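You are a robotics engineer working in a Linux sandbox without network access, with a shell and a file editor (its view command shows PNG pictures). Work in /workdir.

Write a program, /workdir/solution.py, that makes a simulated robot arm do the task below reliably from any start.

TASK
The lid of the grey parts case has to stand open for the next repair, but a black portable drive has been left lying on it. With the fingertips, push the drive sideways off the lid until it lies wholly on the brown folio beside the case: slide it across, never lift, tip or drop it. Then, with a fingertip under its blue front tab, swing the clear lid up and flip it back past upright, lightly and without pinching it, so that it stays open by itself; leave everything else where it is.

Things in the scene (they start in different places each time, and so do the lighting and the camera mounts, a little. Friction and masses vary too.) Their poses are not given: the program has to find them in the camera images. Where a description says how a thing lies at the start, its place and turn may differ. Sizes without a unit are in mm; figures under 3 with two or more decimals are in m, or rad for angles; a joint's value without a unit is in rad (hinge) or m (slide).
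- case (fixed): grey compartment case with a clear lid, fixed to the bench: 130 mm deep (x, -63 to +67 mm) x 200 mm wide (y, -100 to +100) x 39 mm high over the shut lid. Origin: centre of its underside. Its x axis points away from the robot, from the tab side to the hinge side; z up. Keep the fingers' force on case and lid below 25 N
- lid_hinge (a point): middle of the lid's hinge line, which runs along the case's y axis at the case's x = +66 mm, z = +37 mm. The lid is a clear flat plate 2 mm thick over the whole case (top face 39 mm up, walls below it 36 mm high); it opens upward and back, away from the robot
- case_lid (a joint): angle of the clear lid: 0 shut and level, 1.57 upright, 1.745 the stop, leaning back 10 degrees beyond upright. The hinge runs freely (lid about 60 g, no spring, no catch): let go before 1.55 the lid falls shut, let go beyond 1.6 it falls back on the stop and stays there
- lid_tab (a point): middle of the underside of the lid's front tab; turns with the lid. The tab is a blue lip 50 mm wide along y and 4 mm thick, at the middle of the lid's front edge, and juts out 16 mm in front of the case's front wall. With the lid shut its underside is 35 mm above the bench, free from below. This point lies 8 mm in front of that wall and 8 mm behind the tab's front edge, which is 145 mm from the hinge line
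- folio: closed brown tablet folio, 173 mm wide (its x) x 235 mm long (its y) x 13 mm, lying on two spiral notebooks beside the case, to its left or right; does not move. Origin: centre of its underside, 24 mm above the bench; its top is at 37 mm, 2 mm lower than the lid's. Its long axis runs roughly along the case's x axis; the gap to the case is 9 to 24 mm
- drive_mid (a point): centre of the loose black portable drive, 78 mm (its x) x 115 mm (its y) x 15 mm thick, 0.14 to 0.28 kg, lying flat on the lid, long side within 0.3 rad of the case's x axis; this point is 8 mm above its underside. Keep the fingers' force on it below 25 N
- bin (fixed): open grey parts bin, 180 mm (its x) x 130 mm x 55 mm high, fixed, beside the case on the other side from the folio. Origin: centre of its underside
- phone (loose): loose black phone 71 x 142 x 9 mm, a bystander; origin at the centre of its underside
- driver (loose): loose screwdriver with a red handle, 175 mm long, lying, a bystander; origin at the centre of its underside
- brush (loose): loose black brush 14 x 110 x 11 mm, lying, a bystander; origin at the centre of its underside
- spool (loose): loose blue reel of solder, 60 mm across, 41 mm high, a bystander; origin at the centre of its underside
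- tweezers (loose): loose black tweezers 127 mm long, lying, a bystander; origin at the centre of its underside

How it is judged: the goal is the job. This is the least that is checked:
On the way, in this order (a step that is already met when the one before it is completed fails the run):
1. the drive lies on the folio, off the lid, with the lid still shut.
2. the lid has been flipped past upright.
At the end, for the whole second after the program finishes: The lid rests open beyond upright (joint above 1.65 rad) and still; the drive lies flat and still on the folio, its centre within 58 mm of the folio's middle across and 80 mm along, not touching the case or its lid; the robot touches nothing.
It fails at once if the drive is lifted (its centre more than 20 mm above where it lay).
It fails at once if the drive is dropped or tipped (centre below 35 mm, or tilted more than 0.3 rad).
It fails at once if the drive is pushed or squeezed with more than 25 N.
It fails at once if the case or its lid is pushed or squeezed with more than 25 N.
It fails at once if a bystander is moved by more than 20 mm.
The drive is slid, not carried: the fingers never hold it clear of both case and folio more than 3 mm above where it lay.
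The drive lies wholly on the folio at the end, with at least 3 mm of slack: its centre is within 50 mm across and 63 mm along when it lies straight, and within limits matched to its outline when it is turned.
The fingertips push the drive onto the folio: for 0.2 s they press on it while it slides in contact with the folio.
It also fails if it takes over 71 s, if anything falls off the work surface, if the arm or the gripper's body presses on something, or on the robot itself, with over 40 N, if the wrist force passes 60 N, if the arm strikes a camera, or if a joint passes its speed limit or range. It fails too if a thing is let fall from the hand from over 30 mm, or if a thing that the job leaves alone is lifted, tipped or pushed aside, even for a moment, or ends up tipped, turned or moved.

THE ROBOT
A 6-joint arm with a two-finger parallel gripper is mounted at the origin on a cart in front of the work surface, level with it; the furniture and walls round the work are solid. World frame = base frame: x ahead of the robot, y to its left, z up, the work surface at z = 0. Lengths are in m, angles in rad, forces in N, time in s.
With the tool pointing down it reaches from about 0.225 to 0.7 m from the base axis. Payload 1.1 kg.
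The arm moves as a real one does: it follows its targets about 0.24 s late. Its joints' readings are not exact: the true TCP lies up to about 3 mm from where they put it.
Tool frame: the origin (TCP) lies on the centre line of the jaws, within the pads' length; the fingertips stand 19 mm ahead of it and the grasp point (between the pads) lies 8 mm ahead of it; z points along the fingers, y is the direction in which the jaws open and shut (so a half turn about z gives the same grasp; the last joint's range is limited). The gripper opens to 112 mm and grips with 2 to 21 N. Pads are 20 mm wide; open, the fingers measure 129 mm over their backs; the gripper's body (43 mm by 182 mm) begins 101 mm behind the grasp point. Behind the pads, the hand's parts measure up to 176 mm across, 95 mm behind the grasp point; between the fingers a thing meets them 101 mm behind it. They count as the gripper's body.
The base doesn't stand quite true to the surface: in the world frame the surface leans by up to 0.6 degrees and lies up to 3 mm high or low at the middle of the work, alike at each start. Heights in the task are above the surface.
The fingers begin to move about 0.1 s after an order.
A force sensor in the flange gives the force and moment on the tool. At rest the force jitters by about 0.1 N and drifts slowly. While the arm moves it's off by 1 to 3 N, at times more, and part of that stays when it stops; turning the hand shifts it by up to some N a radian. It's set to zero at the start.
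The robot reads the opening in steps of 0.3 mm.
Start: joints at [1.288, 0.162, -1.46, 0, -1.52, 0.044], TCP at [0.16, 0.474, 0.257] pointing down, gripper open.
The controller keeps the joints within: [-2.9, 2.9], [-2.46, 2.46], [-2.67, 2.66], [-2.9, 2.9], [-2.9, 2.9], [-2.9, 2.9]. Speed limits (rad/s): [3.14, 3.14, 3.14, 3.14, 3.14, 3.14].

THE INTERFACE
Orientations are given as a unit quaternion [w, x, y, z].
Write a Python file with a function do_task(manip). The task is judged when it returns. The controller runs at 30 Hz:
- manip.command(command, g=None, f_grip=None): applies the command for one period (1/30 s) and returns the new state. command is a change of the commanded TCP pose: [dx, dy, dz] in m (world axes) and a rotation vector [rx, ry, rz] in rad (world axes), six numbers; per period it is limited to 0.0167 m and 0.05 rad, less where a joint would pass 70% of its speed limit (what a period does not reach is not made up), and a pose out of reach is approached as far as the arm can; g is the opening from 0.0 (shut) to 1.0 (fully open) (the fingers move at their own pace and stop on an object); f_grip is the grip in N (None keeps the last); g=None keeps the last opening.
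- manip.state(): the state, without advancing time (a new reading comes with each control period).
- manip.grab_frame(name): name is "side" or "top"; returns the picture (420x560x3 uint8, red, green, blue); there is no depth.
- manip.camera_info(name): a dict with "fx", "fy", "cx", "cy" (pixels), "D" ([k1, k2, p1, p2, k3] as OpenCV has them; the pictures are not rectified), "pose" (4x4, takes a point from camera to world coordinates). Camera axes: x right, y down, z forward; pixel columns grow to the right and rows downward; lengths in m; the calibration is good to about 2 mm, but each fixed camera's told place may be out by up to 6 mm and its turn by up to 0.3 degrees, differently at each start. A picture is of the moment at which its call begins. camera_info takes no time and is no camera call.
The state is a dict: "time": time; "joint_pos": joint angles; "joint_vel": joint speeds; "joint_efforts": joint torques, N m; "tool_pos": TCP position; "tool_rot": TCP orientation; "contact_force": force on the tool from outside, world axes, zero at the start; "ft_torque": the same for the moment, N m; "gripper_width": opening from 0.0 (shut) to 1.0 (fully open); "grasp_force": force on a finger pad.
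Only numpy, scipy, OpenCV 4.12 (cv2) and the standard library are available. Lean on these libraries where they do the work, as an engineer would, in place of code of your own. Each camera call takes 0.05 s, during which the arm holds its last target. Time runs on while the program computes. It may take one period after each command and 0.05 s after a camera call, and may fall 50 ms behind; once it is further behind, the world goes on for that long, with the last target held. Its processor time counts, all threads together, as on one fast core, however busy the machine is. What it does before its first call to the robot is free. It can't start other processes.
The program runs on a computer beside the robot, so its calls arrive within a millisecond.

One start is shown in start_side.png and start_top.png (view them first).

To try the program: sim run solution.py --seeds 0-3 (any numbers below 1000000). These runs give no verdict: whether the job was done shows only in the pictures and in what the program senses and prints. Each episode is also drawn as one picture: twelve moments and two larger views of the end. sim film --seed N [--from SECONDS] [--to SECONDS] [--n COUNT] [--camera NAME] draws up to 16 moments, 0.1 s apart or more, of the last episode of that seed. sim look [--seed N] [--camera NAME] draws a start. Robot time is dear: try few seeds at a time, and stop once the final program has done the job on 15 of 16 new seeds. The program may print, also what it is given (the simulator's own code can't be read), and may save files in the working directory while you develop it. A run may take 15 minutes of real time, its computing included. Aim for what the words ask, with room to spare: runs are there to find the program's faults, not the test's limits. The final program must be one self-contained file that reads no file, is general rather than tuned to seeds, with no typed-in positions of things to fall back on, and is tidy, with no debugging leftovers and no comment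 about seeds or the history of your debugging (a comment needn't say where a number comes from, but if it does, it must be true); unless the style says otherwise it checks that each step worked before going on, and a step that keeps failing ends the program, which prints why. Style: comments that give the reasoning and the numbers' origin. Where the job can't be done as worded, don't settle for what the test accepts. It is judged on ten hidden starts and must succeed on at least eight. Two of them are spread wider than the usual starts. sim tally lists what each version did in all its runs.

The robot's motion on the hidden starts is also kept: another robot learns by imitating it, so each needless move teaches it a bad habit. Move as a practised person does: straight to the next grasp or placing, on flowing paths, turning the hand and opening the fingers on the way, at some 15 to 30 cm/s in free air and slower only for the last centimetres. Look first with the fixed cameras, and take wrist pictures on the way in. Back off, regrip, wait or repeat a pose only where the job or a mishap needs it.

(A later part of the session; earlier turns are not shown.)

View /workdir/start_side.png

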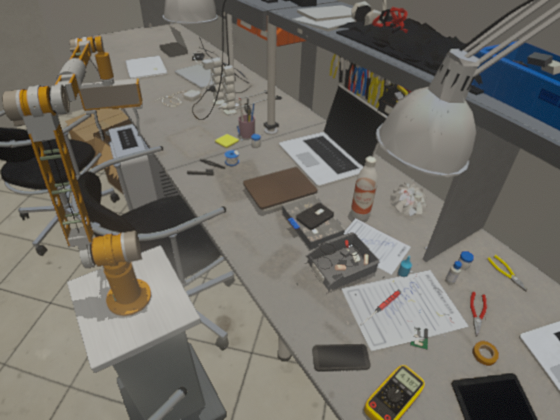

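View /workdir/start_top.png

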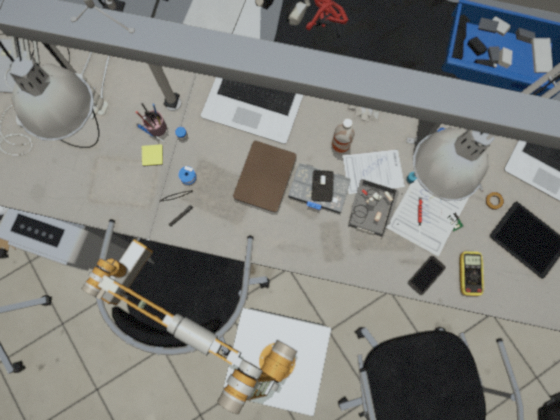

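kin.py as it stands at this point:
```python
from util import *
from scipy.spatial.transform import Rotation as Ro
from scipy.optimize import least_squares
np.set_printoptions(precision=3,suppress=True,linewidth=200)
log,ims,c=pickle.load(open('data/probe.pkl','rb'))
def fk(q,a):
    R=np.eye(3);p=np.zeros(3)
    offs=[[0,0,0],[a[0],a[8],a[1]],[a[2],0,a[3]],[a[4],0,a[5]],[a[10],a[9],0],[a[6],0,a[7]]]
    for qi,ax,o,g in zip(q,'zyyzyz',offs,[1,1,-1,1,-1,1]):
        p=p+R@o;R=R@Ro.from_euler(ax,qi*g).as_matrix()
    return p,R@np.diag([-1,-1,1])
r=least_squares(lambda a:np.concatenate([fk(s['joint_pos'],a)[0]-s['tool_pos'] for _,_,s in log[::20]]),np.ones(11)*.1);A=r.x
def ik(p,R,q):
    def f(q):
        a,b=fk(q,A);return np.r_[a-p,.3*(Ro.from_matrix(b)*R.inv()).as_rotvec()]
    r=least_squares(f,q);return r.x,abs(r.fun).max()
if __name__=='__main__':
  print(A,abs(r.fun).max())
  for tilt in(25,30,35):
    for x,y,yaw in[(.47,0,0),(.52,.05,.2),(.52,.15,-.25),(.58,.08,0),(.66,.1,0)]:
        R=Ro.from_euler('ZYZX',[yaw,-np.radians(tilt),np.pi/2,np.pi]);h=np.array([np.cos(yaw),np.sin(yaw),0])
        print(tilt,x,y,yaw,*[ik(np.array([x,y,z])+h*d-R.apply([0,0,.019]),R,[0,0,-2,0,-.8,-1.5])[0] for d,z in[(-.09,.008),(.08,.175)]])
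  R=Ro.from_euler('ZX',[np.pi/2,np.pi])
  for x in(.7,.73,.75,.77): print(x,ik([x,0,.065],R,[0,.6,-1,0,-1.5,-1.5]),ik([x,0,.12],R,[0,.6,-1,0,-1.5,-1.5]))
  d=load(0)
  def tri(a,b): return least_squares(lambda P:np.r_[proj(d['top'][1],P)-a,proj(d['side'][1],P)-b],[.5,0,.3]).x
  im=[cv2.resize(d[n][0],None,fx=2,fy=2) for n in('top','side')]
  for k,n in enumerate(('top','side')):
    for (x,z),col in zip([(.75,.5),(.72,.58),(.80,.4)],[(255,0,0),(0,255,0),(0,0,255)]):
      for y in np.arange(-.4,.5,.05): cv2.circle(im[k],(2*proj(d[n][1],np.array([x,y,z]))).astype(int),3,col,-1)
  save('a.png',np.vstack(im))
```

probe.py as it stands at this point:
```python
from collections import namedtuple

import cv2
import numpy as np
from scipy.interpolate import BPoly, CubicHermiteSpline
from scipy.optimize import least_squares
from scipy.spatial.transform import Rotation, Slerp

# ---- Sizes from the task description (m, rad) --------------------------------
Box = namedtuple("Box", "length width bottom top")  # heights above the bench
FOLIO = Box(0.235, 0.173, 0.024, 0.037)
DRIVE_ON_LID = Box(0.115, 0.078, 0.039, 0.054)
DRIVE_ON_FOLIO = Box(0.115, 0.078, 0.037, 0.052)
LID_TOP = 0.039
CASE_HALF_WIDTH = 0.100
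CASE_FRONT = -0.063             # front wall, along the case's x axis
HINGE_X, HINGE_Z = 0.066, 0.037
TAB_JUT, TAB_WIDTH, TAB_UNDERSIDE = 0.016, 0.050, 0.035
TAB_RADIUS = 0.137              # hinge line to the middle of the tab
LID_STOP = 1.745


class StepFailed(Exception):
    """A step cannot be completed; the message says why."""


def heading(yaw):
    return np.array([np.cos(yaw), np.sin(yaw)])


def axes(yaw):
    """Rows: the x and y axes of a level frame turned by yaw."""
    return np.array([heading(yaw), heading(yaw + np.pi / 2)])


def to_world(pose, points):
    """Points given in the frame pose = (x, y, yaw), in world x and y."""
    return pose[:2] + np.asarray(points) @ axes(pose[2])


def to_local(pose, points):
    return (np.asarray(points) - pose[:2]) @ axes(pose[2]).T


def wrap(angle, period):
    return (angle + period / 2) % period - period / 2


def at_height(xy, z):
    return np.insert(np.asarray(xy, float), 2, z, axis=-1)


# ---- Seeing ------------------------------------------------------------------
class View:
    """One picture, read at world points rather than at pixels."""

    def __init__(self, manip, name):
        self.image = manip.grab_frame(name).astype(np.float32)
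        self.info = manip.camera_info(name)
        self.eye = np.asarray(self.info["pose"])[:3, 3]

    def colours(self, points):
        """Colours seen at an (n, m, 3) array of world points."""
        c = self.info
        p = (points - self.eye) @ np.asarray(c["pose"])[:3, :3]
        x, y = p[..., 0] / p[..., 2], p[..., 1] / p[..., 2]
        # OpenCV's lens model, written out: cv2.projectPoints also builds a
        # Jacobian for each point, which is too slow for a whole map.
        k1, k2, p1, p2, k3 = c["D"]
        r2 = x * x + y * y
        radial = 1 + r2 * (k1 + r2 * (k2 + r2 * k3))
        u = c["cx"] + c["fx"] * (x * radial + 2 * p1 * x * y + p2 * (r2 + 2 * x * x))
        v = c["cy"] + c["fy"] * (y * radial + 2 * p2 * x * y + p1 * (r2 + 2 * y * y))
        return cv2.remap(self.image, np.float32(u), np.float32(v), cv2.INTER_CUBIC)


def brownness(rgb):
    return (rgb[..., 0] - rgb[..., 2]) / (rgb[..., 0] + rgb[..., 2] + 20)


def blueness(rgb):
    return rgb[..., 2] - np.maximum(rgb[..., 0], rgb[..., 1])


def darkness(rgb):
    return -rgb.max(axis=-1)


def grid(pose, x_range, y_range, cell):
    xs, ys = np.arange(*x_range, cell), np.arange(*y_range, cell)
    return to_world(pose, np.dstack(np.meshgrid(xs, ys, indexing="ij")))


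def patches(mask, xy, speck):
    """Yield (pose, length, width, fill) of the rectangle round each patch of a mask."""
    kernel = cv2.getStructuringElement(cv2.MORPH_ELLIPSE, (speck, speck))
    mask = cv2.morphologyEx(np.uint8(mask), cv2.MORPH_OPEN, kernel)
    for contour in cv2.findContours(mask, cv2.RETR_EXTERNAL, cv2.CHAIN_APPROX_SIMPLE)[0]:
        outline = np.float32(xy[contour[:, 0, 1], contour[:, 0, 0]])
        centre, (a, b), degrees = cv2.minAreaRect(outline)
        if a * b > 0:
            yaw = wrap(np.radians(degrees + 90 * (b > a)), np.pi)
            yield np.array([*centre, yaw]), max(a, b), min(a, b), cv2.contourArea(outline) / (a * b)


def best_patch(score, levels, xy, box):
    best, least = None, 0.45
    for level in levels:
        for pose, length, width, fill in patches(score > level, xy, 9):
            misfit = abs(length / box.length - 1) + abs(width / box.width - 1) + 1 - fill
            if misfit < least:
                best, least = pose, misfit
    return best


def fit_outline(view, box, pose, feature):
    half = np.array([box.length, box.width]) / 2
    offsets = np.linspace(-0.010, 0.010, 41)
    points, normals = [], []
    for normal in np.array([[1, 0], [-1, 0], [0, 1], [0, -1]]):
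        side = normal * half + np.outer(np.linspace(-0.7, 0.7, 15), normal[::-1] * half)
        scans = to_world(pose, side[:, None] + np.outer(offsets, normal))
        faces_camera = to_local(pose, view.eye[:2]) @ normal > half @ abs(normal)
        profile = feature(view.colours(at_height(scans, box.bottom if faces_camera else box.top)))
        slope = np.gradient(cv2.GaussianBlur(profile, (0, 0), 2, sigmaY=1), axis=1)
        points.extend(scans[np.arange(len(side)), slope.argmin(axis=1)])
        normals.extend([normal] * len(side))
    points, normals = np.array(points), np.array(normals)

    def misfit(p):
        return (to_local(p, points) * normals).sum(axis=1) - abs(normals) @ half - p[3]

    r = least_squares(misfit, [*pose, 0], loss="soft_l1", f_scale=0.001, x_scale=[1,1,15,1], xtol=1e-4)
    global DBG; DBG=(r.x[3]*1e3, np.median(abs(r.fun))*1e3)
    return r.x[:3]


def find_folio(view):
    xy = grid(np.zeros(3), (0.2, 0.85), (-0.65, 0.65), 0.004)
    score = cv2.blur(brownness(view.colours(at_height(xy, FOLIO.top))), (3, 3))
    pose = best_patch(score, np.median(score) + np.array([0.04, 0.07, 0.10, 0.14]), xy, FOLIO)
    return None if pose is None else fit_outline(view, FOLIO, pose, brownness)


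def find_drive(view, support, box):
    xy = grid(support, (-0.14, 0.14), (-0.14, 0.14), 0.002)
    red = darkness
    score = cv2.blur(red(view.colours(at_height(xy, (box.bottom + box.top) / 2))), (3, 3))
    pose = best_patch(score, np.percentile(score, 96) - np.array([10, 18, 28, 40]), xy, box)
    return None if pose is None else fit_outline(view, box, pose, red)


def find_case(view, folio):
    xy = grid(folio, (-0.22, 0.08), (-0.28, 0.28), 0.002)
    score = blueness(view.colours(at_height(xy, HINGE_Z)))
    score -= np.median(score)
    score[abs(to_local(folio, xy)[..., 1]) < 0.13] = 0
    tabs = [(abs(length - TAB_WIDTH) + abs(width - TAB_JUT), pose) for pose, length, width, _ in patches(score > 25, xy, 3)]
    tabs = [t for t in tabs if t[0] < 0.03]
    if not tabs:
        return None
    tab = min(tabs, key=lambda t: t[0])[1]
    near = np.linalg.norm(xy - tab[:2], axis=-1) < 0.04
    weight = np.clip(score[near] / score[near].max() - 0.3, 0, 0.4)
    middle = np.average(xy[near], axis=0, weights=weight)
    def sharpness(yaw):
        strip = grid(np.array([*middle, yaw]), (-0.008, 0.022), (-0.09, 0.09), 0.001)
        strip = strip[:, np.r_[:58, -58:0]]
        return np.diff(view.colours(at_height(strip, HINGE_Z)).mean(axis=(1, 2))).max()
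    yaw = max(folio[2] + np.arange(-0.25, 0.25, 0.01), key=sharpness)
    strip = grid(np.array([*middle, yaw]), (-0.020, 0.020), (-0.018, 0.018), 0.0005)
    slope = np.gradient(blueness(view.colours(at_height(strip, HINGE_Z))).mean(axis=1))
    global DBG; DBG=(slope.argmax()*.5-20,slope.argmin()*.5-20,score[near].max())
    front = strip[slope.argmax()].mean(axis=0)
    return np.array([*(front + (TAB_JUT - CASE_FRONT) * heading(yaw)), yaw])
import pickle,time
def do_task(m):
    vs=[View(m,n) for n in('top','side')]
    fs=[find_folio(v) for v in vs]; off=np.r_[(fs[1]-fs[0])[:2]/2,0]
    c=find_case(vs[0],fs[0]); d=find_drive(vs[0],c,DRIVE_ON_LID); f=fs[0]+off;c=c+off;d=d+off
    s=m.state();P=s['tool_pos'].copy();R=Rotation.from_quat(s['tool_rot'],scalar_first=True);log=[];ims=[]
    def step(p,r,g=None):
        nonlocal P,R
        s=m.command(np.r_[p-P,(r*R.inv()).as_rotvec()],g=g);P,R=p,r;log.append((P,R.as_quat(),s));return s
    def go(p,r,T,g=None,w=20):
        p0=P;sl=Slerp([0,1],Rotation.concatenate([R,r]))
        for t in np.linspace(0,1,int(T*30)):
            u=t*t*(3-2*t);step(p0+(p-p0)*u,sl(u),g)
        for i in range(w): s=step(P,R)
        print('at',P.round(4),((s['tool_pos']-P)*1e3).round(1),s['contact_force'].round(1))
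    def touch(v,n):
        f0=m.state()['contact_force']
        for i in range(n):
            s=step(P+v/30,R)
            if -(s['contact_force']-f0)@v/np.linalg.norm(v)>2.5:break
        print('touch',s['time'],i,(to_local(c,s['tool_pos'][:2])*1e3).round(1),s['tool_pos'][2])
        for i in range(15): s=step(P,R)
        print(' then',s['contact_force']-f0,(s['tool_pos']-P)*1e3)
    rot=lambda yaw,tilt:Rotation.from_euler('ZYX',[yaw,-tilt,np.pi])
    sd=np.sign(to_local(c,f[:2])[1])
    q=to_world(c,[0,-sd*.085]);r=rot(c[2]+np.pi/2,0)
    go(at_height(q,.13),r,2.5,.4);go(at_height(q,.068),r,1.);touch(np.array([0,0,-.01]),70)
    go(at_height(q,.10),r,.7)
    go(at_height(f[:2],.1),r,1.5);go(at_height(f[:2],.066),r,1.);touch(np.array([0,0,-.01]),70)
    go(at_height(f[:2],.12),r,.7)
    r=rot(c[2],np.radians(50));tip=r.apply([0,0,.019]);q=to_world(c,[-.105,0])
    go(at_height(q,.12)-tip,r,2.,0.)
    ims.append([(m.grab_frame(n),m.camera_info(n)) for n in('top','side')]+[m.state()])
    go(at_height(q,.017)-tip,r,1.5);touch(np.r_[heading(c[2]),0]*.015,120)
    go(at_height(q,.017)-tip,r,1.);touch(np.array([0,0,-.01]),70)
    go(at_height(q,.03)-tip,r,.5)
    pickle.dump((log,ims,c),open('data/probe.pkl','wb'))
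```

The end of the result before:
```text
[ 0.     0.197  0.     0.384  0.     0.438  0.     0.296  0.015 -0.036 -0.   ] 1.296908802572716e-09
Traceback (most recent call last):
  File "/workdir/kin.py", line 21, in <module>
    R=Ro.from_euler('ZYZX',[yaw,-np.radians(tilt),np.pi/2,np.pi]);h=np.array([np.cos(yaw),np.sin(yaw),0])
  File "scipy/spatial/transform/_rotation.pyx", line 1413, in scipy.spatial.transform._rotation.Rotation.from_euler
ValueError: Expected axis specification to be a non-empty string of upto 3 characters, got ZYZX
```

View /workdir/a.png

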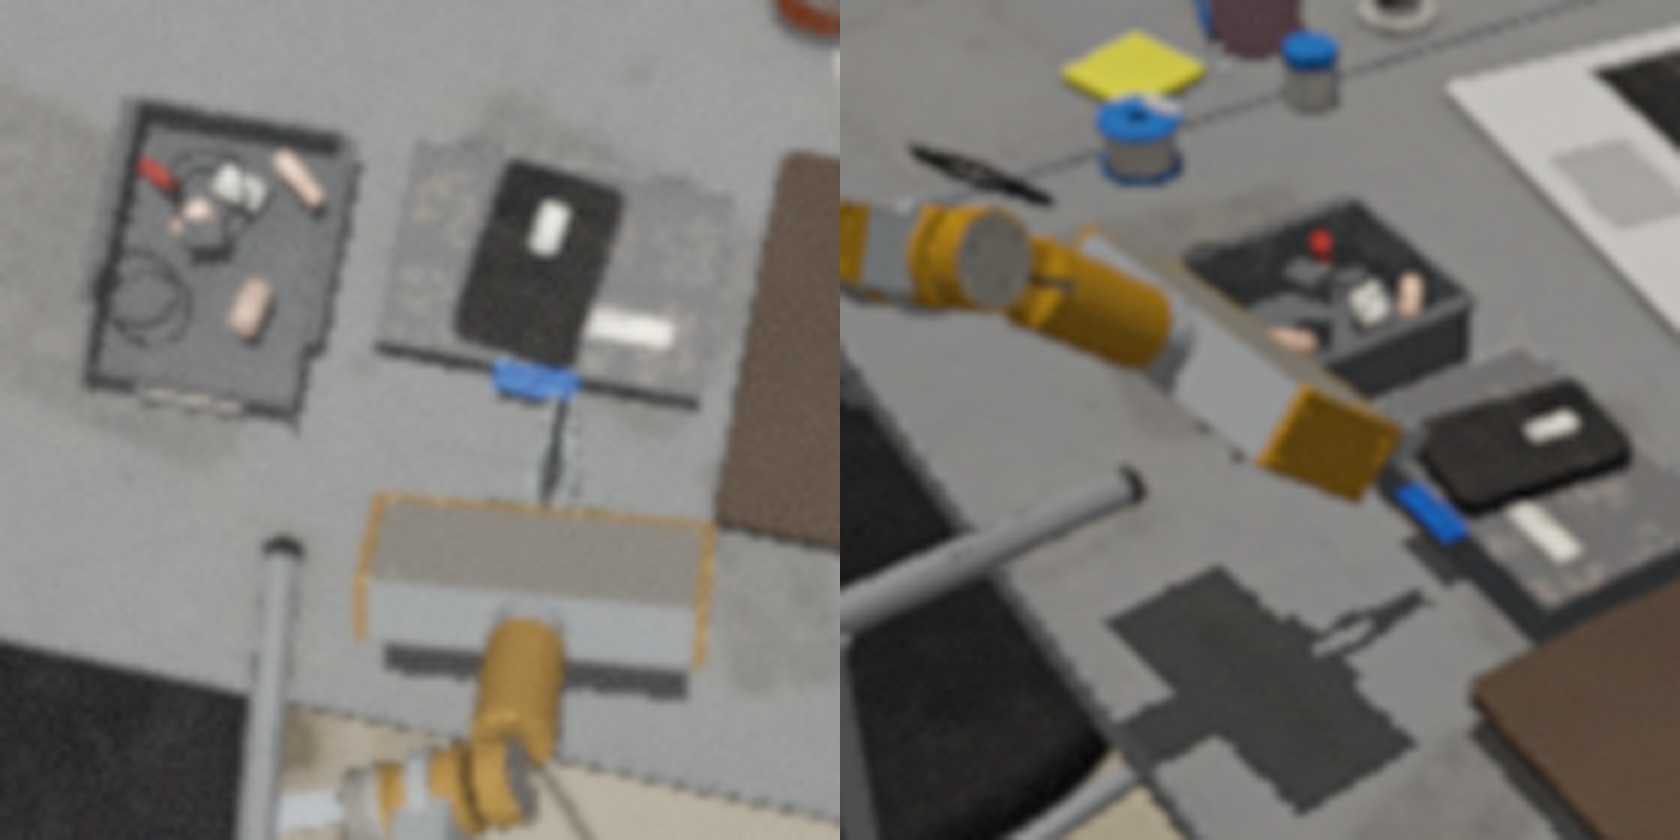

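```bash
cd /workdir; sed -i "s/Ro.from_euler('ZYZX',\[yaw,-np.radians(tilt),np.pi\/2,np.pi\])/Ro.from_euler('ZX',[yaw+np.pi\/2,np.pi-np.radians(tilt)])/; s/in(25,30,35)/in(30,35,40)/" kin.py; python3 kin.py
```

View /workdir/a.png

```text
[ 0.     0.197  0.     0.384  0.     0.438  0.     0.296  0.015 -0.036 -0.   ] 1.296908802572716e-09
30 0.47 0 0 [ 0.097 -0.302 -2.585 -0.146 -0.34  -1.349] [ 0.056 -0.069 -1.949 -0.041 -0.739 -1.492]
30 0.52 0.05 0.2 [ 0.08  -0.12  -2.42   0.188 -0.327 -1.853] [ 0.127  0.07  -1.802  0.054 -0.748 -1.674]
30 0.52 0.15 -0.25 [ 0.676  0.075 -2.304 -0.809 -0.585  0.004] [ 0.403  0.147 -1.755 -0.415 -0.854 -0.704]
30 0.58 0.08 0 [ 0.288  0.054 -2.306 -0.485 -0.31  -0.854] [ 0.2    0.23  -1.637 -0.144 -0.765 -1.293]
30 0.66 0.1 0 [ 0.282  0.246 -2.077 -0.428 -0.342 -0.919] [ 0.207  0.439 -1.366 -0.14  -0.828 -1.296]
35 0.47 0 0 [ 0.103 -0.342 -2.666 -0.277 -0.218 -1.215] [ 0.059 -0.118 -2.031 -0.059 -0.62  -1.475]
35 0.52 0.05 0.2 [ 0.062 -0.146 -2.474  0.367 -0.222 -2.043] [ 0.123  0.023 -1.885  0.076 -0.626 -1.695]
35 0.52 0.15 -0.25 [ 0.712  0.075 -2.361 -1.032 -0.58   0.245] [ 0.429  0.112 -1.84  -0.545 -0.769 -0.576]
35 0.58 0.08 0 [ 0.274  0.032 -2.404 -0.949 -0.192 -0.404] [ 0.209  0.184 -1.731 -0.202 -0.636 -1.236]
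35 0.66 0.1 0 [ 0.277  0.225 -2.174 -0.816 -0.217 -0.537] [ 0.214  0.39  -1.472 -0.193 -0.689 -1.245]
40 0.47 0 0 [ 0.069 -0.369 -2.766 -0.746 -0.065 -0.773] [ 0.063 -0.162 -2.112 -0.085 -0.496 -1.448]
40 0.52 0.05 0.2 [ 0.004 -0.159 -2.504  0.866 -0.165 -2.581] [ 0.118 -0.017 -1.963  0.109 -0.502 -1.729]
40 0.52 0.15 -0.25 [ 0.746  0.088 -2.41  -1.248 -0.605  0.483] [ 0.453  0.084 -1.922 -0.705 -0.696 -0.417]
40 0.58 0.08 0 [ 0.173  0.02  -2.48  -1.986 -0.121  0.551] [ 0.217  0.146 -1.823 -0.291 -0.504 -1.147]
40 0.66 0.1 0 [ 0.213  0.213 -2.263 -1.727 -0.138  0.322] [ 0.222  0.349 -1.572 -0.273 -0.551 -1.165]
0.7 (array([ 0.031,  0.795, -1.016, -0.   , -1.33 , -1.539]), np.float64(6.641354133307686e-13)) (array([ 0.031,  0.763, -0.941, -0.   , -1.438, -1.539]), np.float64(1.5543122344752192e-15))
0.73 (array([ 0.03 ,  0.89 , -0.858,  0.   , -1.393, -1.541]), np.float64(1.2609024935272828e-11)) (array([ 0.03 ,  0.866, -0.772,  0.   , -1.504, -1.541]), np.float64(1.4256373859211635e-12))
0.75 (array([ 0.029,  0.963, -0.734,  0.   , -1.444, -1.542]), np.float64(2.841310520196316e-10)) (array([ 0.029,  0.947, -0.635, -0.   , -1.559, -1.542]), np.float64(2.1599644295378084e-10))
0.77 (array([ 0.028,  1.047, -0.587,  0.   , -1.507, -1.542]), np.float64(1.345392530716083e-08)) (array([ 0.028,  1.047, -0.462,  0.   , -1.633, -1.542]), np.float64(2.942091015256665e-14))
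```

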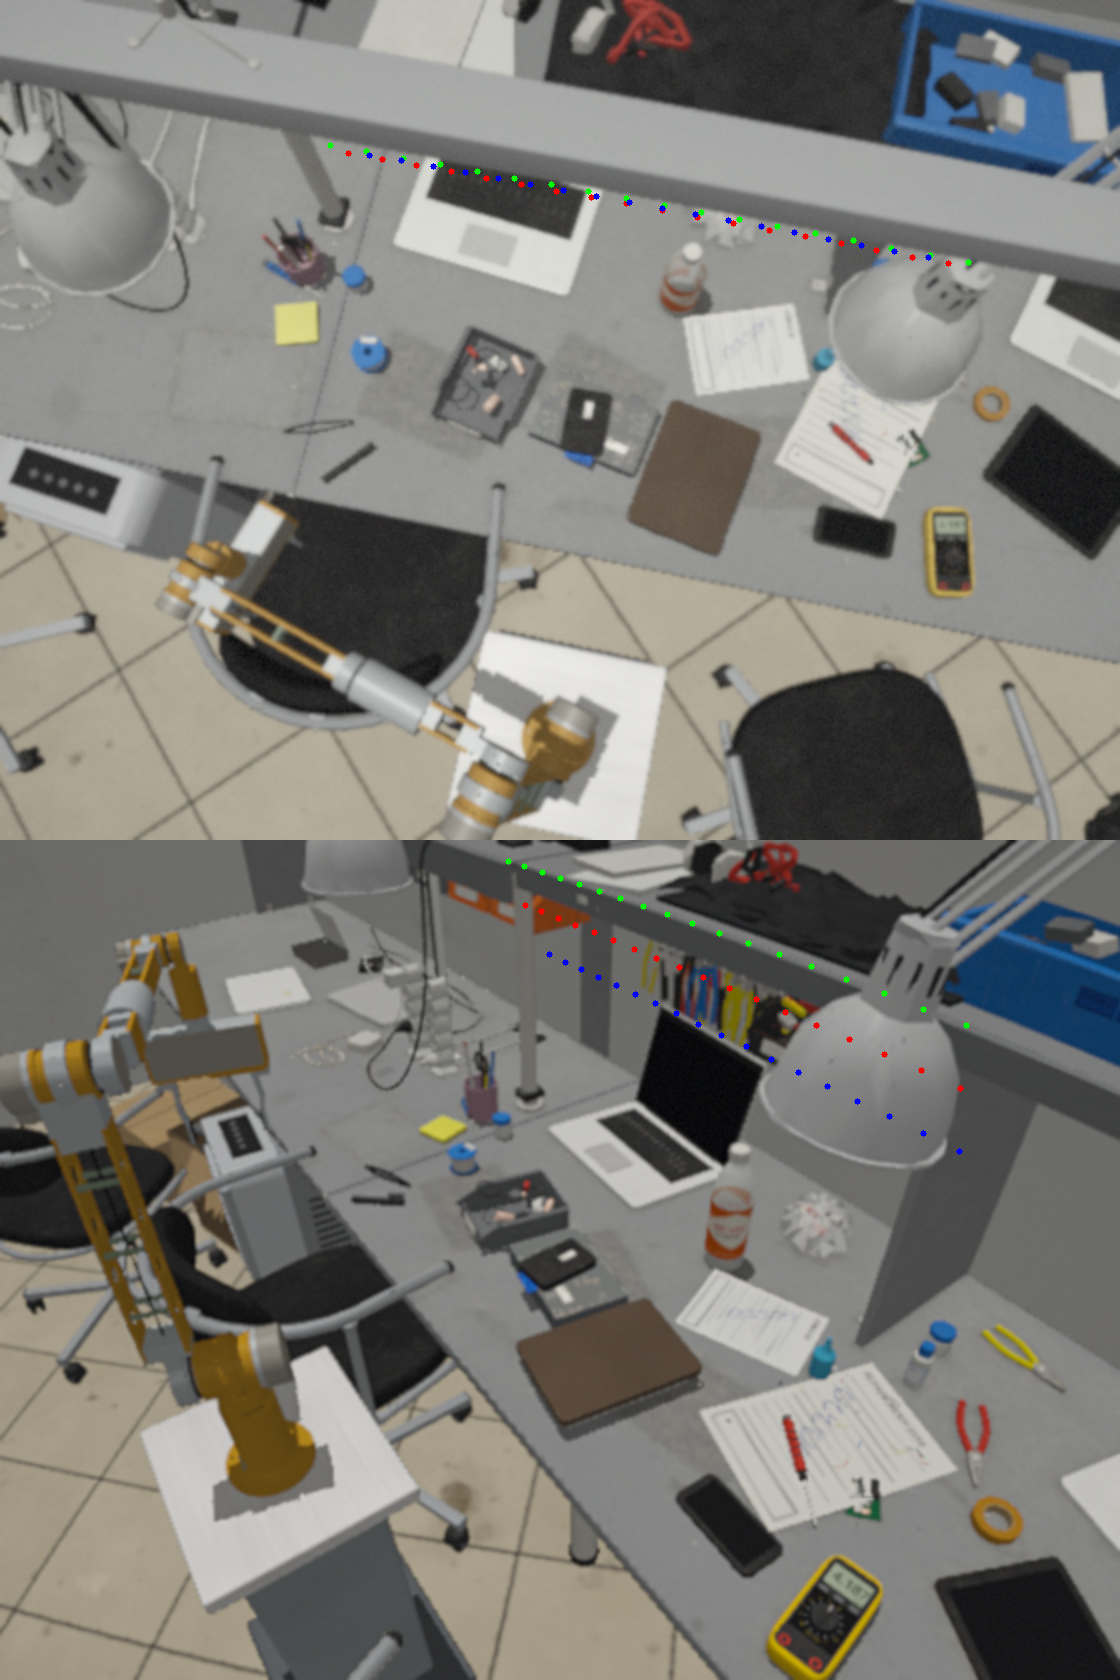

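```bash
cd /workdir; cat > solution.py <<'E'
"""Slide the drive off the case's lid onto the folio, then flip the lid open.

1. Find folio, case and drive in one picture from each fixed camera.
2. Push the drive with two spread fingertips: two contacts on one face hold its
   heading, so it can be steered square onto the folio.
3. Shut and lean the fingers, slip them under the tab until they feel the case,
   and follow the tab's arc past upright.

The jaws open along the case's x axis throughout, so the hand hardly has to turn.
Units are m, rad, N and s. A thing's pose is (x, y, yaw); the yaw of folio and
drive is that of the long side.
"""
from collections import namedtuple

import cv2
import numpy as np
from scipy.interpolate import BSpline, CubicHermiteSpline, make_interp_spline
from scipy.optimize import least_squares
from scipy.spatial.transform import Rotation

# ---- From the task description -----------------------------------------------
Box = namedtuple("Box", "length width bottom top")  # heights above the bench
FOLIO = Box(0.235, 0.173, 0.024, 0.037)
DRIVE_ON_LID = Box(0.115, 0.078, 0.039, 0.054)
DRIVE_ON_FOLIO = Box(0.115, 0.078, 0.037, 0.052)
HINGE_X, HINGE_Z = 0.066, 0.037     # in the case's frame
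TAB_REACH = 0.145                   # hinge line to the tab's front edge
TAB_EDGE_X = HINGE_X - TAB_REACH
TAB_JUT, TAB_WIDTH, TAB_UNDERSIDE = 0.016, 0.050, 0.035
LID_STOP = 1.745
PERIOD = 1 / 30
ARM_LAG = 0.24
TIP_AHEAD = 0.019                   # fingertips ahead of the TCP
PAD_WIDTH = 0.020
FULL_OPENING = 0.112

# ---- Choices -----------------------------------------------------------------
FREE_SPEED = 0.28       # in free air
NEAR_SPEED = 0.10       # within a few centimetres of things
PUSH_SPEED = 0.08       # at friction 0.2 the drive would coast under 2 mm
SWING_SPEED = 0.14      # about 1 rad/s of the lid
FEEL_SPEED = 0.015      # the lag is then 3.6 mm: 8 N at the measured 2.2 N/mm
ACCELERATION = 0.7      # full speed in 0.4 s
TURN_LEVER = 0.35       # 1 rad counts as this much path: at most 0.8 rad/s
FORCE_LIMIT = 9.0       # above sensor error (3 N) plus sliding (3 N), far below 25 N
TOUCH_FORCE = 1.5       # well above the 0.3 N of noise measured while creeping
PUSH_HEIGHT = 0.0455    # midway between the lid (39 mm) and the landed drive's top (52)
CLEAR_HEIGHT = 0.085    # 30 mm over the bin and the drive
TAB_TILT = 0.56         # more would nearly straighten the wrist, a singular pose
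HOOK_HEIGHT = 0.008     # fingertips as far below the tab as height errors allow
FINGER_TAPER = 0.10
TIP_THICKNESS = 0.003
RELEASE_ANGLE = 1.67    # midway between staying open (1.6) and the stop
ATTEMPTS = 3


class StepFailed(Exception):
    """The job cannot go on; the message says why."""


# ---- Plane geometry ----------------------------------------------------------
def heading(yaw):
    return np.stack([np.cos(yaw), np.sin(yaw)], axis=-1)


def axes(yaw):
    """Rows: the x and y axes of a level frame turned by yaw."""
    return heading(np.array([yaw, yaw + np.pi / 2]))


def to_world(pose, points):
    return pose[:2] + np.asarray(points) @ axes(pose[2])


def to_local(pose, points):
    return (np.asarray(points) - pose[:2]) @ axes(pose[2]).T


def wrap(angle, period):
    return (angle + period / 2) % period - period / 2


def at_height(xy, z):
    return np.insert(xy, 2, z, axis=-1)


def half_size(box):
    return np.array([box.length, box.width]) / 2


def grid(pose, x_range, y_range, cell):
    """World (x, y) of a raster laid out in the frame of pose."""
    xs, ys = np.arange(*x_range, cell), np.arange(*y_range, cell)
    return to_world(pose, np.dstack(np.meshgrid(xs, ys, indexing="ij")))


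# ---- Seeing ------------------------------------------------------------------
class View:
    """One picture, read at world points: every height is known, so no depth is needed."""

    def __init__(self, manip, name):
        self.image = np.float32(manip.grab_frame(name))
        self.info = manip.camera_info(name)
        pose = np.asarray(self.info["pose"])
        self.turn, self.eye = pose[:3, :3], pose[:3, 3]

    def colours(self, xy, z):
        """Colours seen at an (n, m, 2) array of places, at height z."""
        p = (at_height(xy, z) - self.eye) @ self.turn
        x, y = p[..., 0] / p[..., 2], p[..., 1] / p[..., 2]
        # OpenCV's lens model, written out because cv2.projectPoints would also
        # build a Jacobian for every cell of a raster while the clock runs.
        c = self.info
        k1, k2, p1, p2, k3 = c["D"]
        r2 = x * x + y * y
        radial = 1 + r2 * (k1 + r2 * (k2 + r2 * k3))
        u = c["cx"] + c["fx"] * (x * radial + 2 * p1 * x * y + p2 * (r2 + 2 * x * x))
        v = c["cy"] + c["fy"] * (y * radial + 2 * p2 * x * y + p1 * (r2 + 2 * y * y))
        return cv2.remap(self.image, np.float32(u), np.float32(v), cv2.INTER_CUBIC)


def brownness(rgb):
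    """A ratio, so that shade does not count; the 20 calms the noise of black things."""
    return (rgb[..., 0] - rgb[..., 2]) / (rgb[..., 0] + rgb[..., 2] + 20)


def blueness(rgb):
    return rgb[..., 2] - rgb[..., :2].max(axis=-1)


def blackness(rgb):
    """By the brightest channel, so that the blue tab and brown folio are not black."""
    return -rgb.max(axis=-1)


def patches(mask, xy, speck):
    """Yield (pose, length, width, fill) for each patch of a mask over speck cells wide."""
    kernel = cv2.getStructuringElement(cv2.MORPH_ELLIPSE, (speck, speck))
    mask = cv2.morphologyEx(np.uint8(mask), cv2.MORPH_OPEN, kernel)
    for contour in cv2.findContours(mask, cv2.RETR_EXTERNAL, cv2.CHAIN_APPROX_SIMPLE)[0]:
        outline = np.float32(xy[contour[:, 0, 1], contour[:, 0, 0]])
        centre, (a, b), degrees = cv2.minAreaRect(outline)
        if a * b > 0:
            yaw = wrap(np.radians(degrees + 90 * (b > a)), np.pi)
            fill = cv2.contourArea(outline) / (a * b)
            yield np.array([*centre, yaw]), max(a, b), min(a, b), fill


def best_patch(score, levels, xy, box):
    """Pose of the patch shaped most like box, or None. Several levels cover the lighting."""
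    best, least = None, 0.45    # allows 15 % error in each of length, width and fill
    for level in levels:
        for pose, length, width, fill in patches(score > level, xy, 9):
            misfit = abs(length / box.length - 1) + abs(width / box.width - 1) + 1 - fill
            if misfit < least:
                best, least = pose, misfit
    return best


def fit_outline(view, box, pose, feature):
    """Refine a pose to well under a pixel (3.5 mm) from 60 scans across the outline."""
    half = half_size(box)
    across = np.linspace(-0.010, 0.010, 41)
    along = np.linspace(-0.7, 0.7, 15)      # leaves out the rounded corners
    points, normals = [], []
    for normal in np.array([[1, 0], [-1, 0], [0, 1], [0, -1]]):
        side = normal * half + np.outer(along, normal[::-1] * half)
        scans = to_world(pose, side[:, None] + np.outer(across, normal))
        # Where the camera sees a side face, the outline is that face's lower edge.
        face_seen = to_local(pose, view.eye[:2]) @ normal > half @ abs(normal)
        profile = feature(view.colours(scans, box.bottom if face_seen else box.top))
        slope = np.gradient(cv2.GaussianBlur(profile, (0, 0), 2, sigmaY=1), axis=1)
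        points.extend(scans[np.arange(len(side)), slope.argmin(axis=1)])
        normals.extend([normal] * len(side))
    points, normals = np.array(points), np.array(normals)

    def misfit(p):      # p[3] takes up the blur, which shifts all four edges inward alike
        return (to_local(p, points) * normals).sum(axis=1) - abs(normals) @ half - p[3]

    return least_squares(misfit, [*pose, 0], loss="soft_l1", f_scale=0.001, x_scale="jac").x[:3]


def find_folio(view):
    """The brown rectangle anywhere on the bench within reach, or None."""
    xy = grid(np.zeros(3), (0.2, 0.85), (-0.65, 0.65), 0.004)
    score = cv2.blur(brownness(view.colours(xy, FOLIO.top)), (3, 3))
    bench = np.median(score)
    pose = best_patch(score, bench + np.array([0.04, 0.07, 0.10, 0.14]), xy, FOLIO)
    return None if pose is None else fit_outline(view, FOLIO, pose, brownness)


def find_drive(view, support, box):
    """The black rectangle on the case or folio whose pose is support, or None."""
    xy = grid(support, (-0.16, 0.16), (-0.16, 0.16), 0.002)
    score = cv2.blur(blackness(view.colours(xy, (box.bottom + box.top) / 2)), (3, 3))
    black = np.percentile(score, 96)    # the drive fills 9 % of the raster
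    pose = best_patch(score, black - np.array([8, 14, 20, 28, 40]), xy, box)
    return None if pose is None else fit_outline(view, box, pose, blackness)


def find_case(view, folio):
    """The case's pose, or None. It is as grey as the bench, so go by its blue tab."""
    xy = grid(folio, (-0.22, 0.08), (-0.30, 0.30), 0.002)
    score = blueness(view.colours(xy, HINGE_Z))
    tab, least = None, 0.030    # the spool, also blue, is 54 mm off the tab's size
    # The tab stands out by 65 levels or more in the top camera's pictures.
    for pose, length, width, _ in patches(score > np.median(score) + 25, xy, 3):
        misfit = abs(length - TAB_WIDTH) + abs(width - TAB_JUT)
        # Half the folio, the gap and half the case add up to about 0.2 m.
        if misfit < least and 0.15 < abs(to_local(folio, pose[:2])[1]) < 0.26:
            tab, least = pose[:2], misfit
    if tab is None:
        return None

    def wall_sharpness(yaw):
        """The dark front wall on both sides of the tab is sharpest averaged along itself."""
        frame = np.array([*tab, yaw])
        strip = np.hstack([grid(frame, (-0.008, 0.022), span, 0.001)
                           for span in ((-0.090, -0.032), (0.032, 0.090))])
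        return np.diff(view.colours(strip, HINGE_Z).mean(axis=(1, 2))).max()

    yaw = max(folio[2] + np.arange(-0.2, 0.2, 0.01), key=wall_sharpness)
    # The drive may hide the back of the tab, so measure from the tab's front edge.
    strip = grid(np.array([*tab, yaw]), (-0.020, 0.010), (-0.018, 0.018), 0.0005)
    slope = np.gradient(blueness(view.colours(strip, HINGE_Z)).mean(axis=1))
    edge = strip[slope.argmax()].mean(axis=0)
    return np.array([*(edge - TAB_EDGE_X * heading(yaw)), yaw])


def found(pose, what):
    if pose is None:
        raise StepFailed(f"the top camera does not show {what}")
    return pose


class Scene:
    """Where folio, case and drive are, and the checks on each step's outcome."""

    def __init__(self, manip):
        self.manip = manip
        top, side = View(manip, "top"), View(manip, "side")
        folio = found(find_folio(top), "the folio")
        case = found(find_case(top, folio), "the lid's blue tab")
        drive = found(find_drive(top, case, DRIVE_ON_LID), "the drive on the lid")
        # A camera's mounting error (6 mm, 0.3 degrees) shifts all it sees by up to
        # 15 mm. The two cameras err independently, so meet the side camera halfway.
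        pairs = (find_folio(side), folio), (find_drive(side, case, DRIVE_ON_LID), drive)
        gaps = [(a - b)[:2] for a, b in pairs if a is not None]
        gaps = [gap for gap in gaps if np.linalg.norm(gap) < 0.030]
        self.shift = np.append(np.mean(gaps, axis=0) / 2, 0) if gaps else np.zeros(3)
        self.folio, self.case, self.drive = np.array([folio, case, drive]) + self.shift

    def look_at_drive(self):
        top = View(self.manip, "top")
        drive = find_drive(top, self.folio, DRIVE_ON_FOLIO)
        if drive is None:
            drive = find_drive(top, self.case, DRIVE_ON_LID)
        self.drive = found(drive, "the drive after the push") + self.shift

    def drive_margin(self):
        """How far the drive's worst corner lies inside the folio's outline."""
        corners = half_size(DRIVE_ON_FOLIO) * [[1, 1], [1, -1], [-1, 1], [-1, -1]]
        return (half_size(FOLIO) - abs(to_local(self.folio, to_world(self.drive, corners)))).min()

    def sees_tab_at(self, angle):
        """Whether a camera shows the blue tab where this lid angle would put it."""
        radius = TAB_REACH - TAB_JUT / 2
        x, z = HINGE_X - radius * np.cos(angle), HINGE_Z + radius * np.sin(angle)
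        xy = grid(self.case, (x - 0.025, x + 0.025), (-0.035, 0.035), 0.002)
        # The tab would fill 23 % of this window; a part of it is enough.
        return any((blueness(View(self.manip, name).colours(xy, z)) > 30).mean() > 0.05
                   for name in ("side", "top"))


# ---- Moving ------------------------------------------------------------------
# A path is an array of rows (x, y, z, yaw, tilt, speed): the point between the
# fingertips, the direction in which the jaws open, how far the fingers lean from
# straight down towards that direction, and the highest speed allowed there.
def tcp_pose(hand):
    turn = Rotation.from_euler("ZX", [hand[3] + np.pi / 2, np.pi - hand[4]])
    return hand[:3] - turn.apply([0, 0, TIP_AHEAD]), turn


def rounded(*corners):
    """The path along a polygon with its corners rounded off (a quadratic B-spline)."""
    spans = len(corners) - 2
    knots = np.clip(np.arange(-2, spans + 3), 0, spans)
    return BSpline(knots, np.array(corners), 2)(np.linspace(0, spans, 60 * spans))


def timed(path, end_speed):
    """One hand pose per period, as fast as the path's speeds and ACCELERATION allow."""
    steps = np.linalg.norm(np.diff(path[:, :5], axis=0) * [1, 1, 1, TURN_LEVER, TURN_LEVER], axis=1)
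    moves = steps > 1e-7
    path, steps = path[np.append(True, moves)], steps[moves]
    gain = 2 * ACCELERATION * np.append(0, np.cumsum(steps))
    # Over a distance d the squared speed may change by 2 a d, forward and backward.
    square = np.r_[0, path[1:-1, 5], end_speed] ** 2
    square = np.minimum.accumulate(square - gain) + gain
    square = np.minimum.accumulate((square + gain)[::-1])[::-1] - gain
    speed = np.sqrt(square.clip(0))
    times = np.append(0, np.cumsum(2 * steps / (speed[1:] + speed[:-1])))
    ticks = np.linspace(0, times[-1], int(times[-1] / PERIOD) + 2)[1:]
    return make_interp_spline(times, path[:, :5], k=1)(ticks)


class Arm:
    """Sends paths as pose changes, keeping count of the commanded hand pose."""

    def __init__(self, manip):
        self.manip = manip
        self.state = manip.state()
        self.target = self.measured()

    def measured(self):
        turn = Rotation.from_quat(np.roll(self.state["tool_rot"], -1))
        across, _, fingers = turn.as_matrix().T
        yaw = np.arctan2(-across[0], across[1])
        tilt = np.arctan2(fingers[:2] @ heading(yaw), -fingers[2])
        return np.r_[self.state["tool_pos"] + TIP_AHEAD * fingers, yaw, tilt]

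    def force(self):
        return np.array(self.state["contact_force"])

    def step(self, hand, opening=None):
        (old_pos, old_turn), (pos, turn) = tcp_pose(self.target), tcp_pose(hand)
        change = np.r_[pos - old_pos, (turn * old_turn.inv()).as_rotvec()]
        g = None if opening is None else opening / FULL_OPENING
        self.state = self.manip.command(change, g=g)
        self.target = hand

    def hold(self, seconds):
        for _ in range(round(seconds / PERIOD)):
            self.step(self.target)

    def follow(self, path, opening=None, end_speed=0.0):
        """Run a path; on meeting an obstacle, ease off and return False.

        The fingers start for the new opening once they are higher than the drive.
        """
        hands, rest = timed(path, end_speed), self.force()
        for i, hand in enumerate(hands):
            self.step(hand, opening if self.measured()[2] > DRIVE_ON_LID.top else None)
            if np.linalg.norm(self.force() - rest) > FORCE_LIMIT:
                # The target is one lag ahead of the hand; going back two frees it.
                for earlier in hands[:i][::-1][:round(2 * ARM_LAG / PERIOD)]:
                    self.step(earlier)
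                self.hold(2 * ARM_LAG)
                return False
        return True

    def feel(self, direction, distance):
        """Creep along a level direction; return whether the fingers touched something."""
        resistance = []
        for _ in range(round((distance / FEEL_SPEED + ARM_LAG) / PERIOD)):
            self.step(self.target + np.r_[direction * FEEL_SPEED * PERIOD, 0, 0, 0])
            resistance.append(-self.force()[:2] @ direction)
            # The sensor's offset changes with each move, so take it from this creep.
            if resistance[-1] - np.percentile(resistance, 25) > TOUCH_FORCE:
                return True
        return False

    def way_out(self):
        """First corners of a path: back from what the fingers last worked on, and up."""
        x, y, z, yaw, tilt = self.target
        start = [x, y, z, yaw, tilt, FREE_SPEED]
        if z > CLEAR_HEIGHT:
            return [start]
        xy = self.target[:2] - (CLEAR_HEIGHT - z) * np.tan(tilt) * heading(yaw)
        return [start, [*xy, CLEAR_HEIGHT, yaw, tilt, FREE_SPEED]]


# ---- Step 1: the drive -------------------------------------------------------
def plan_slide(drive, folio):
    """The drive's track: (centres, headings, centre to pushed face, that face's length)."""
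    along, across = to_local(folio, drive[:2])
    to_middle = folio[:2] - drive[:2]
    on_lid = abs(across) > FOLIO.width / 2
    wanted = (folio[2] - np.sign(across) * np.pi / 2 if on_lid
              else np.arctan2(to_middle[1], to_middle[0]))
    first = wanted + wrap(drive[2] - wanted, np.pi / 2)     # normal of the best-placed face
    end_on = abs(np.cos(first - drive[2])) > 0.5
    depth, breadth = half_size(DRIVE_ON_LID)[::1 if end_on else -1]
    if on_lid:
        # The nearest place with 35 mm of folio all round, or else the middle.
        room = (half_size(FOLIO) - [breadth, depth] - 0.035).clip(0)
        goal, last = to_world(folio, np.clip([along, across], -room, room)), wanted
    else:
        # A push that fell short leaves no room to steer: go straight on.
        goal, last = drive[:2] + (to_middle @ heading(first)) * heading(first), first
    # The drive always moves square to its pushed face, like a cart, so steering it
    # needs no friction at the fingers.
    tangents = np.linalg.norm(goal - drive[:2]) * heading(np.array([first, last]))
    track = CubicHermiteSpline([0, 1], [drive[:2], goal], tangents)
    u = np.linspace(0, 1, 100)
    dx, dy = track(u, 1).T
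    return track(u), np.unwrap(np.arctan2(dy, dx)), depth, 2 * breadth


def push_drive(arm, scene):
    """Come down behind the drive and push it onto the folio, in one movement."""
    centres, headings, depth, face = plan_slide(scene.drive, scene.folio)
    tips = centres - (depth + PAD_WIDTH / 2) * heading(headings)
    yaws = headings - headings[0] + wrap(headings[0] + np.pi / 2, np.pi)
    push = np.column_stack(np.broadcast_arrays(*tips.T, PUSH_HEIGHT, yaws, 0, PUSH_SPEED))
    push[:5, 5] /= 2    # meet the drive gently
    # 18 mm covers the cameras' error (15 mm) and the arm's (3 mm).
    behind = tips[0] - 0.018 * heading(headings[0])
    way_in = rounded(*arm.way_out(),
                     [*behind, CLEAR_HEIGHT + 0.02, yaws[0], 0, FREE_SPEED],
                     [*behind, PUSH_HEIGHT + 0.015, yaws[0], 0, NEAR_SPEED],
                     [*behind, PUSH_HEIGHT, yaws[0], 0, PUSH_SPEED / 2],
                     push[0])
    # Fingers half a face apart stay on the face despite that error.
    if not arm.follow(np.vstack([way_in, push]), opening=face / 2):
        print("The push met more resistance than sliding explains.")
    return heading(headings[-1])


# ---- Step 2: the lid ---------------------------------------------------------
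def tip_on_arc(angle, overlap):
    """Case-frame (x, z) of the fingertips holding the lid at angle, overlap past its edge.

    While the lid is flatter than the finger, the tab's edge rides on the finger's
    back; from there on the very tip presses on the tab's underside.
    """
    outward = heading(np.pi - angle)
    underside = (TAB_UNDERSIDE - HINGE_Z) * heading(np.pi / 2 - angle)
    edge = [HINGE_X, HINGE_Z] + TAB_REACH * outward + underside
    slope = np.maximum(angle, np.pi / 2 - TAB_TILT + FINGER_TAPER)
    corner = edge + np.expand_dims(overlap, -1) * heading(-slope)
    return corner - TIP_THICKNESS * heading(TAB_TILT)


HOOK_OVERLAP = ((TAB_UNDERSIDE - HOOK_HEIGHT - TIP_THICKNESS * np.sin(TAB_TILT))
                / np.cos(TAB_TILT - FINGER_TAPER))
HOOK_X = tip_on_arc(0.0, HOOK_OVERLAP)[0]
STAND_OFF = 0.012


def reach_for_tab(arm, case, back):
    """Shut and lean the fingers on the way to just short of the tab."""
    start, *up = np.array(arm.way_out())
    for corner in up:
        corner[:2] += 0.015 * back

    def before_tab(gap, z, speed):
        return [*to_world(case, [HOOK_X - gap, 0]), z, case[2], TAB_TILT, speed]

    path = rounded(start, *up,
                   before_tab(STAND_OFF + 0.040, CLEAR_HEIGHT, FREE_SPEED),
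                   before_tab(STAND_OFF + 0.020, HOOK_HEIGHT + 0.022, NEAR_SPEED),
                   before_tab(STAND_OFF + 0.008, HOOK_HEIGHT, NEAR_SPEED / 2),
                   before_tab(STAND_OFF, HOOK_HEIGHT, FEEL_SPEED))
    if not arm.follow(path, opening=0.0, end_speed=FEEL_SPEED):
        raise StepFailed("the hand met an obstacle on its way to the tab")


def flip_lid(arm, case):
    """Feel for the case, swing the lid past upright and draw back."""
    if not arm.feel(heading(case[2]), 2.5 * STAND_OFF):
        raise StepFailed("the fingers felt no case where the cameras showed it")
    error = to_local(case, arm.measured()[:2])[0] - HOOK_X
    angles = np.linspace(0, RELEASE_ANGLE, 120)[3:]
    x, z = tip_on_arc(angles, np.interp(angles, [0, 0.9], [HOOK_OVERLAP, 0.012])).T
    xy = to_world(case, np.outer(x + error - 0.001, [1, 0]))
    speeds = np.interp(angles, [0, 0.3, 1.2, 1.55], SWING_SPEED * np.array([0.4, 1, 1, 0.4]))
    swing = np.column_stack(np.broadcast_arrays(*xy.T, z, case[2], TAB_TILT, speeds))
    arm.step(np.r_[xy[0], arm.target[2:]])
    if not arm.follow(np.vstack([np.append(arm.target, 0), swing])):
        raise StepFailed("the lid does not swing freely")
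    arm.hold(ARM_LAG)
    here = np.append(arm.target, FREE_SPEED)
    arm.follow(np.linspace(here, here + np.r_[-0.05 * heading(case[2]), 0.03, 0, 0, 0], 40))
    arm.hold(ARM_LAG)


# ---- The job -----------------------------------------------------------------
def clear_lid(arm, scene):
    for _ in range(ATTEMPTS):
        pushed = push_drive(arm, scene)
        reach_for_tab(arm, scene.case, -pushed)
        scene.look_at_drive()
        if scene.drive_margin() > 0.008:
            return
    raise StepFailed(f"the drive is not wholly on the folio after {ATTEMPTS} pushes")


def open_lid(arm, scene):
    for attempt in range(ATTEMPTS):
        if attempt:
            reach_for_tab(arm, scene.case, np.zeros(2))
        flip_lid(arm, scene.case)
        if scene.sees_tab_at(LID_STOP):
            return
        if not scene.sees_tab_at(0.0):
            raise StepFailed("the cameras show the lid neither open nor shut")
    raise StepFailed(f"the lid fell shut {ATTEMPTS} times")


def do_task(manip):
    try:
        scene = Scene(manip)
        arm = Arm(manip)
        clear_lid(arm, scene)
        open_lid(arm, scene)
    except StepFailed as reason:
        print(f"Stopped: {reason}.")
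    else:
        print(f"Done: the lid stands open and the drive lies "
              f"{1000 * scene.drive_margin():.0f} mm inside the folio's edge.")
E
cat > tail_probe.py <<'E'
def do_task(m):
    np.set_printoptions(precision=1,suppress=True)
    sc=Scene(m);arm=Arm(m);c=sc.case
    clear_lid(arm,sc);print('margin',sc.drive_margin(),arm.state['time'])
    loc=lambda:np.r_[to_local(c,arm.measured()[:2]),arm.measured()[2:]]*1e3
    def go(x,y,z,tilt=TAB_TILT):
        arm.follow(np.linspace(np.r_[arm.target,.1],[*to_world(c,[x,y]),z,c[2],tilt,.1],30));arm.hold(.4)
    def down():
        f=arm.force()[2]
        for i in range(60):
            arm.step(arm.target-[0,0,.0003,0,0])
            if arm.force()[2]-f>1.5:break
        print('down',loc())
    arm.hold(.5);print(loc(),HOOK_X)
    for z in(.008,.016,.024,.031):
        x=-.082-(z-.008)*.55
        go(x,0,arm.target[2]+1e-4);go(x,0,z);print(z,arm.feel(heading(c[2]),.03),loc(),arm.force())
    go(-.11,0,.03);go(-.11,.06,.012);go(-.08,.06,.012);print('wall',arm.feel(heading(c[2]),.03),loc())
    go(-.11,.0,.008);down();go(-.11,0,.012);go(-.11,0,.008,0);down();go(-.11,0,.03,0)
E
cat solution.py tail_probe.py > probe.py; sim run probe.py --seeds 3
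```

```text
seed 3: ran (29.4 s, 0.05 s of it while the program computed)
  peaks (forces smoothed over 0.04 s; joint_speed as a share of its limit): {'wrist_N': 29.53, 'joint_speed': 0.29}
  printed:
    margin 0.03644925486491308 8.3167
    [-79.2  -0.7   8.2  38.8 562.8] -0.06895417521061198
    0.008 True [-67.4  -0.9   7.3  37.9 560.6] [-2.6  0.2  0.7]
    0.016 True [-72.4  -0.9  15.3  37.7 560.5] [-2.3  0.1  0.4]
    0.024 True [-77.3  -0.9  23.3  37.3 560.4] [-2.9  0.2  0.5]
    0.031 True [-81.4  -0.9  30.   34.9 559.7] [-2.7  0.6  1. ]
    wall True [-66.2  59.4  12.   38.7 562.6]
    down [-65.8  59.3  11.8  39.6 560.6]
    down [-65.9  54.    9.4  30.3 553.2]
seed 3 drawn, picture: /workdir/pics/film_18_3.png
1 run
```

View /workdir/pics/film_18_3.png

```bash
cd /workdir; sed -i 's/^FINGER_TAPER = .*/FINGER_TAPER = 0/; s/^TIP_THICKNESS = .*/TIP_THICKNESS = 0.0075/; s/^HOOK_HEIGHT = 0.008/HOOK_HEIGHT = 0.010/' solution.py
cat > tail_probe.py <<'E'
def do_task(m):
    np.set_printoptions(precision=1,suppress=True,linewidth=200)
    sc=Scene(m);arm=Arm(m);c=sc.case
    clear_lid(arm,sc);print('margin',sc.drive_margin(),arm.state['time'])
    loc=lambda:np.r_[to_local(c,arm.measured()[:2]),arm.measured()[2:]]*1e3
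    def go(x,y,z,tilt=TAB_TILT):
        assert arm.follow(np.linspace(np.r_[arm.target,.1],[*to_world(c,[x,y]),z,c[2],tilt,.1],30));arm.hold(.4)
    def down():
        f=arm.force()[2]
        for i in range(60):
            arm.step(arm.target-[0,0,.0003,0,0])
            if arm.force()[2]-f>1.5:break
        print('down',loc());arm.step(arm.target+[0,0,.004,0,0])
    def feel(n):
        print(n,arm.feel(heading(c[2]),.03),loc(),(arm.target-arm.measured())*1e3)
        F=[arm.force()[0]];t=arm.target-np.r_[.005*heading(c[2]),0,0,0]
        for i in range(12): arm.step(t);F.append(arm.force()[0])
        print(np.array(F))
    feel('tab')
    go(-.1,0,.012);go(-.1,.045,.012);go(-.08,.045,.012);feel('wall')
    go(-.11,.0,.010);down();go(-.11,0,.012);go(-.11,0,.008,0);down();go(-.11,0,.03,0)
E
cat solution.py tail_probe.py > probe.py; sim run probe.py --seeds 5
```

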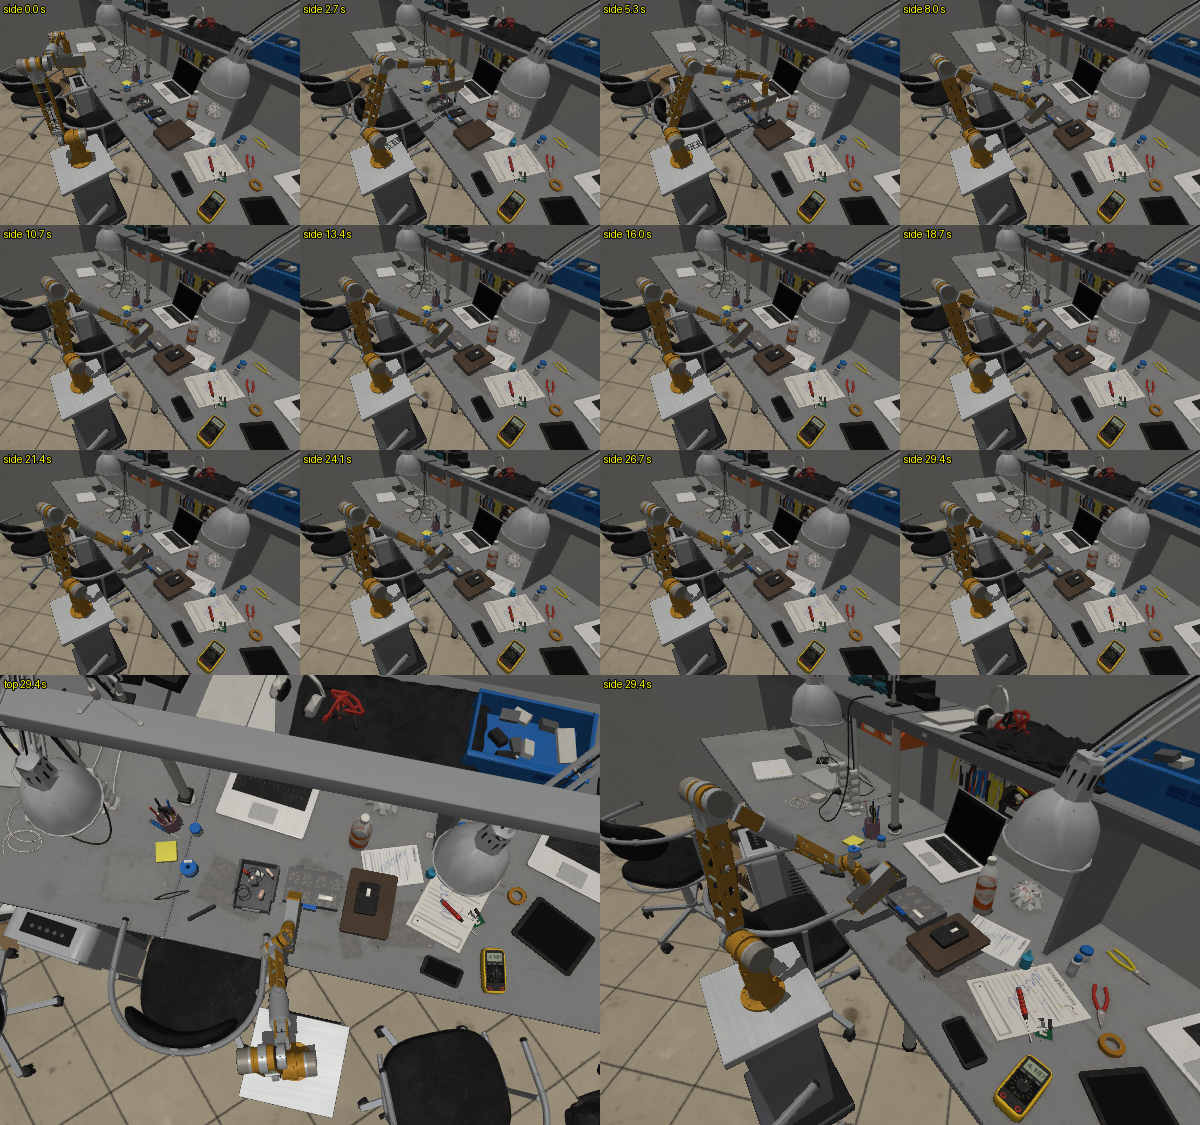

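```text
seed 5: ran (22.37 s, 0.06 s of it while the program computed)
  peaks (forces smoothed over 0.04 s; joint_speed as a share of its limit): {'wrist_N': 6.05, 'joint_speed': 0.35}
  printed:
    margin 0.025853269127451298 8.425
    tab True [-69.4  -0.5   9.8 -87.4 562.3] [ 1.8  0.3  0.2  2.8 -2.3]
    [-4.8 -5.4 -5.1 -5.  -4.8 -4.9 -5.  -5.1 -5.2 -5.1 -4.9 -4.8 -4.4]
    wall True [-67.1  44.5  12.  -86.9 562.5] [ 1.6  0.4 -0.   2.4 -2.5]
    [-5.9 -8.2 -8.5 -8.4 -8.3 -8.4 -8.2 -8.1 -7.8 -7.9 -8.1 -7.8 -7.4]
    down [-107.7   -0.3    5.5  -86.6  563.8]
    down [-107.2   -0.1    0.9  -86.8    4.3]
seed 5 drawn, picture: /workdir/pics/film_19_5.png
1 run
```

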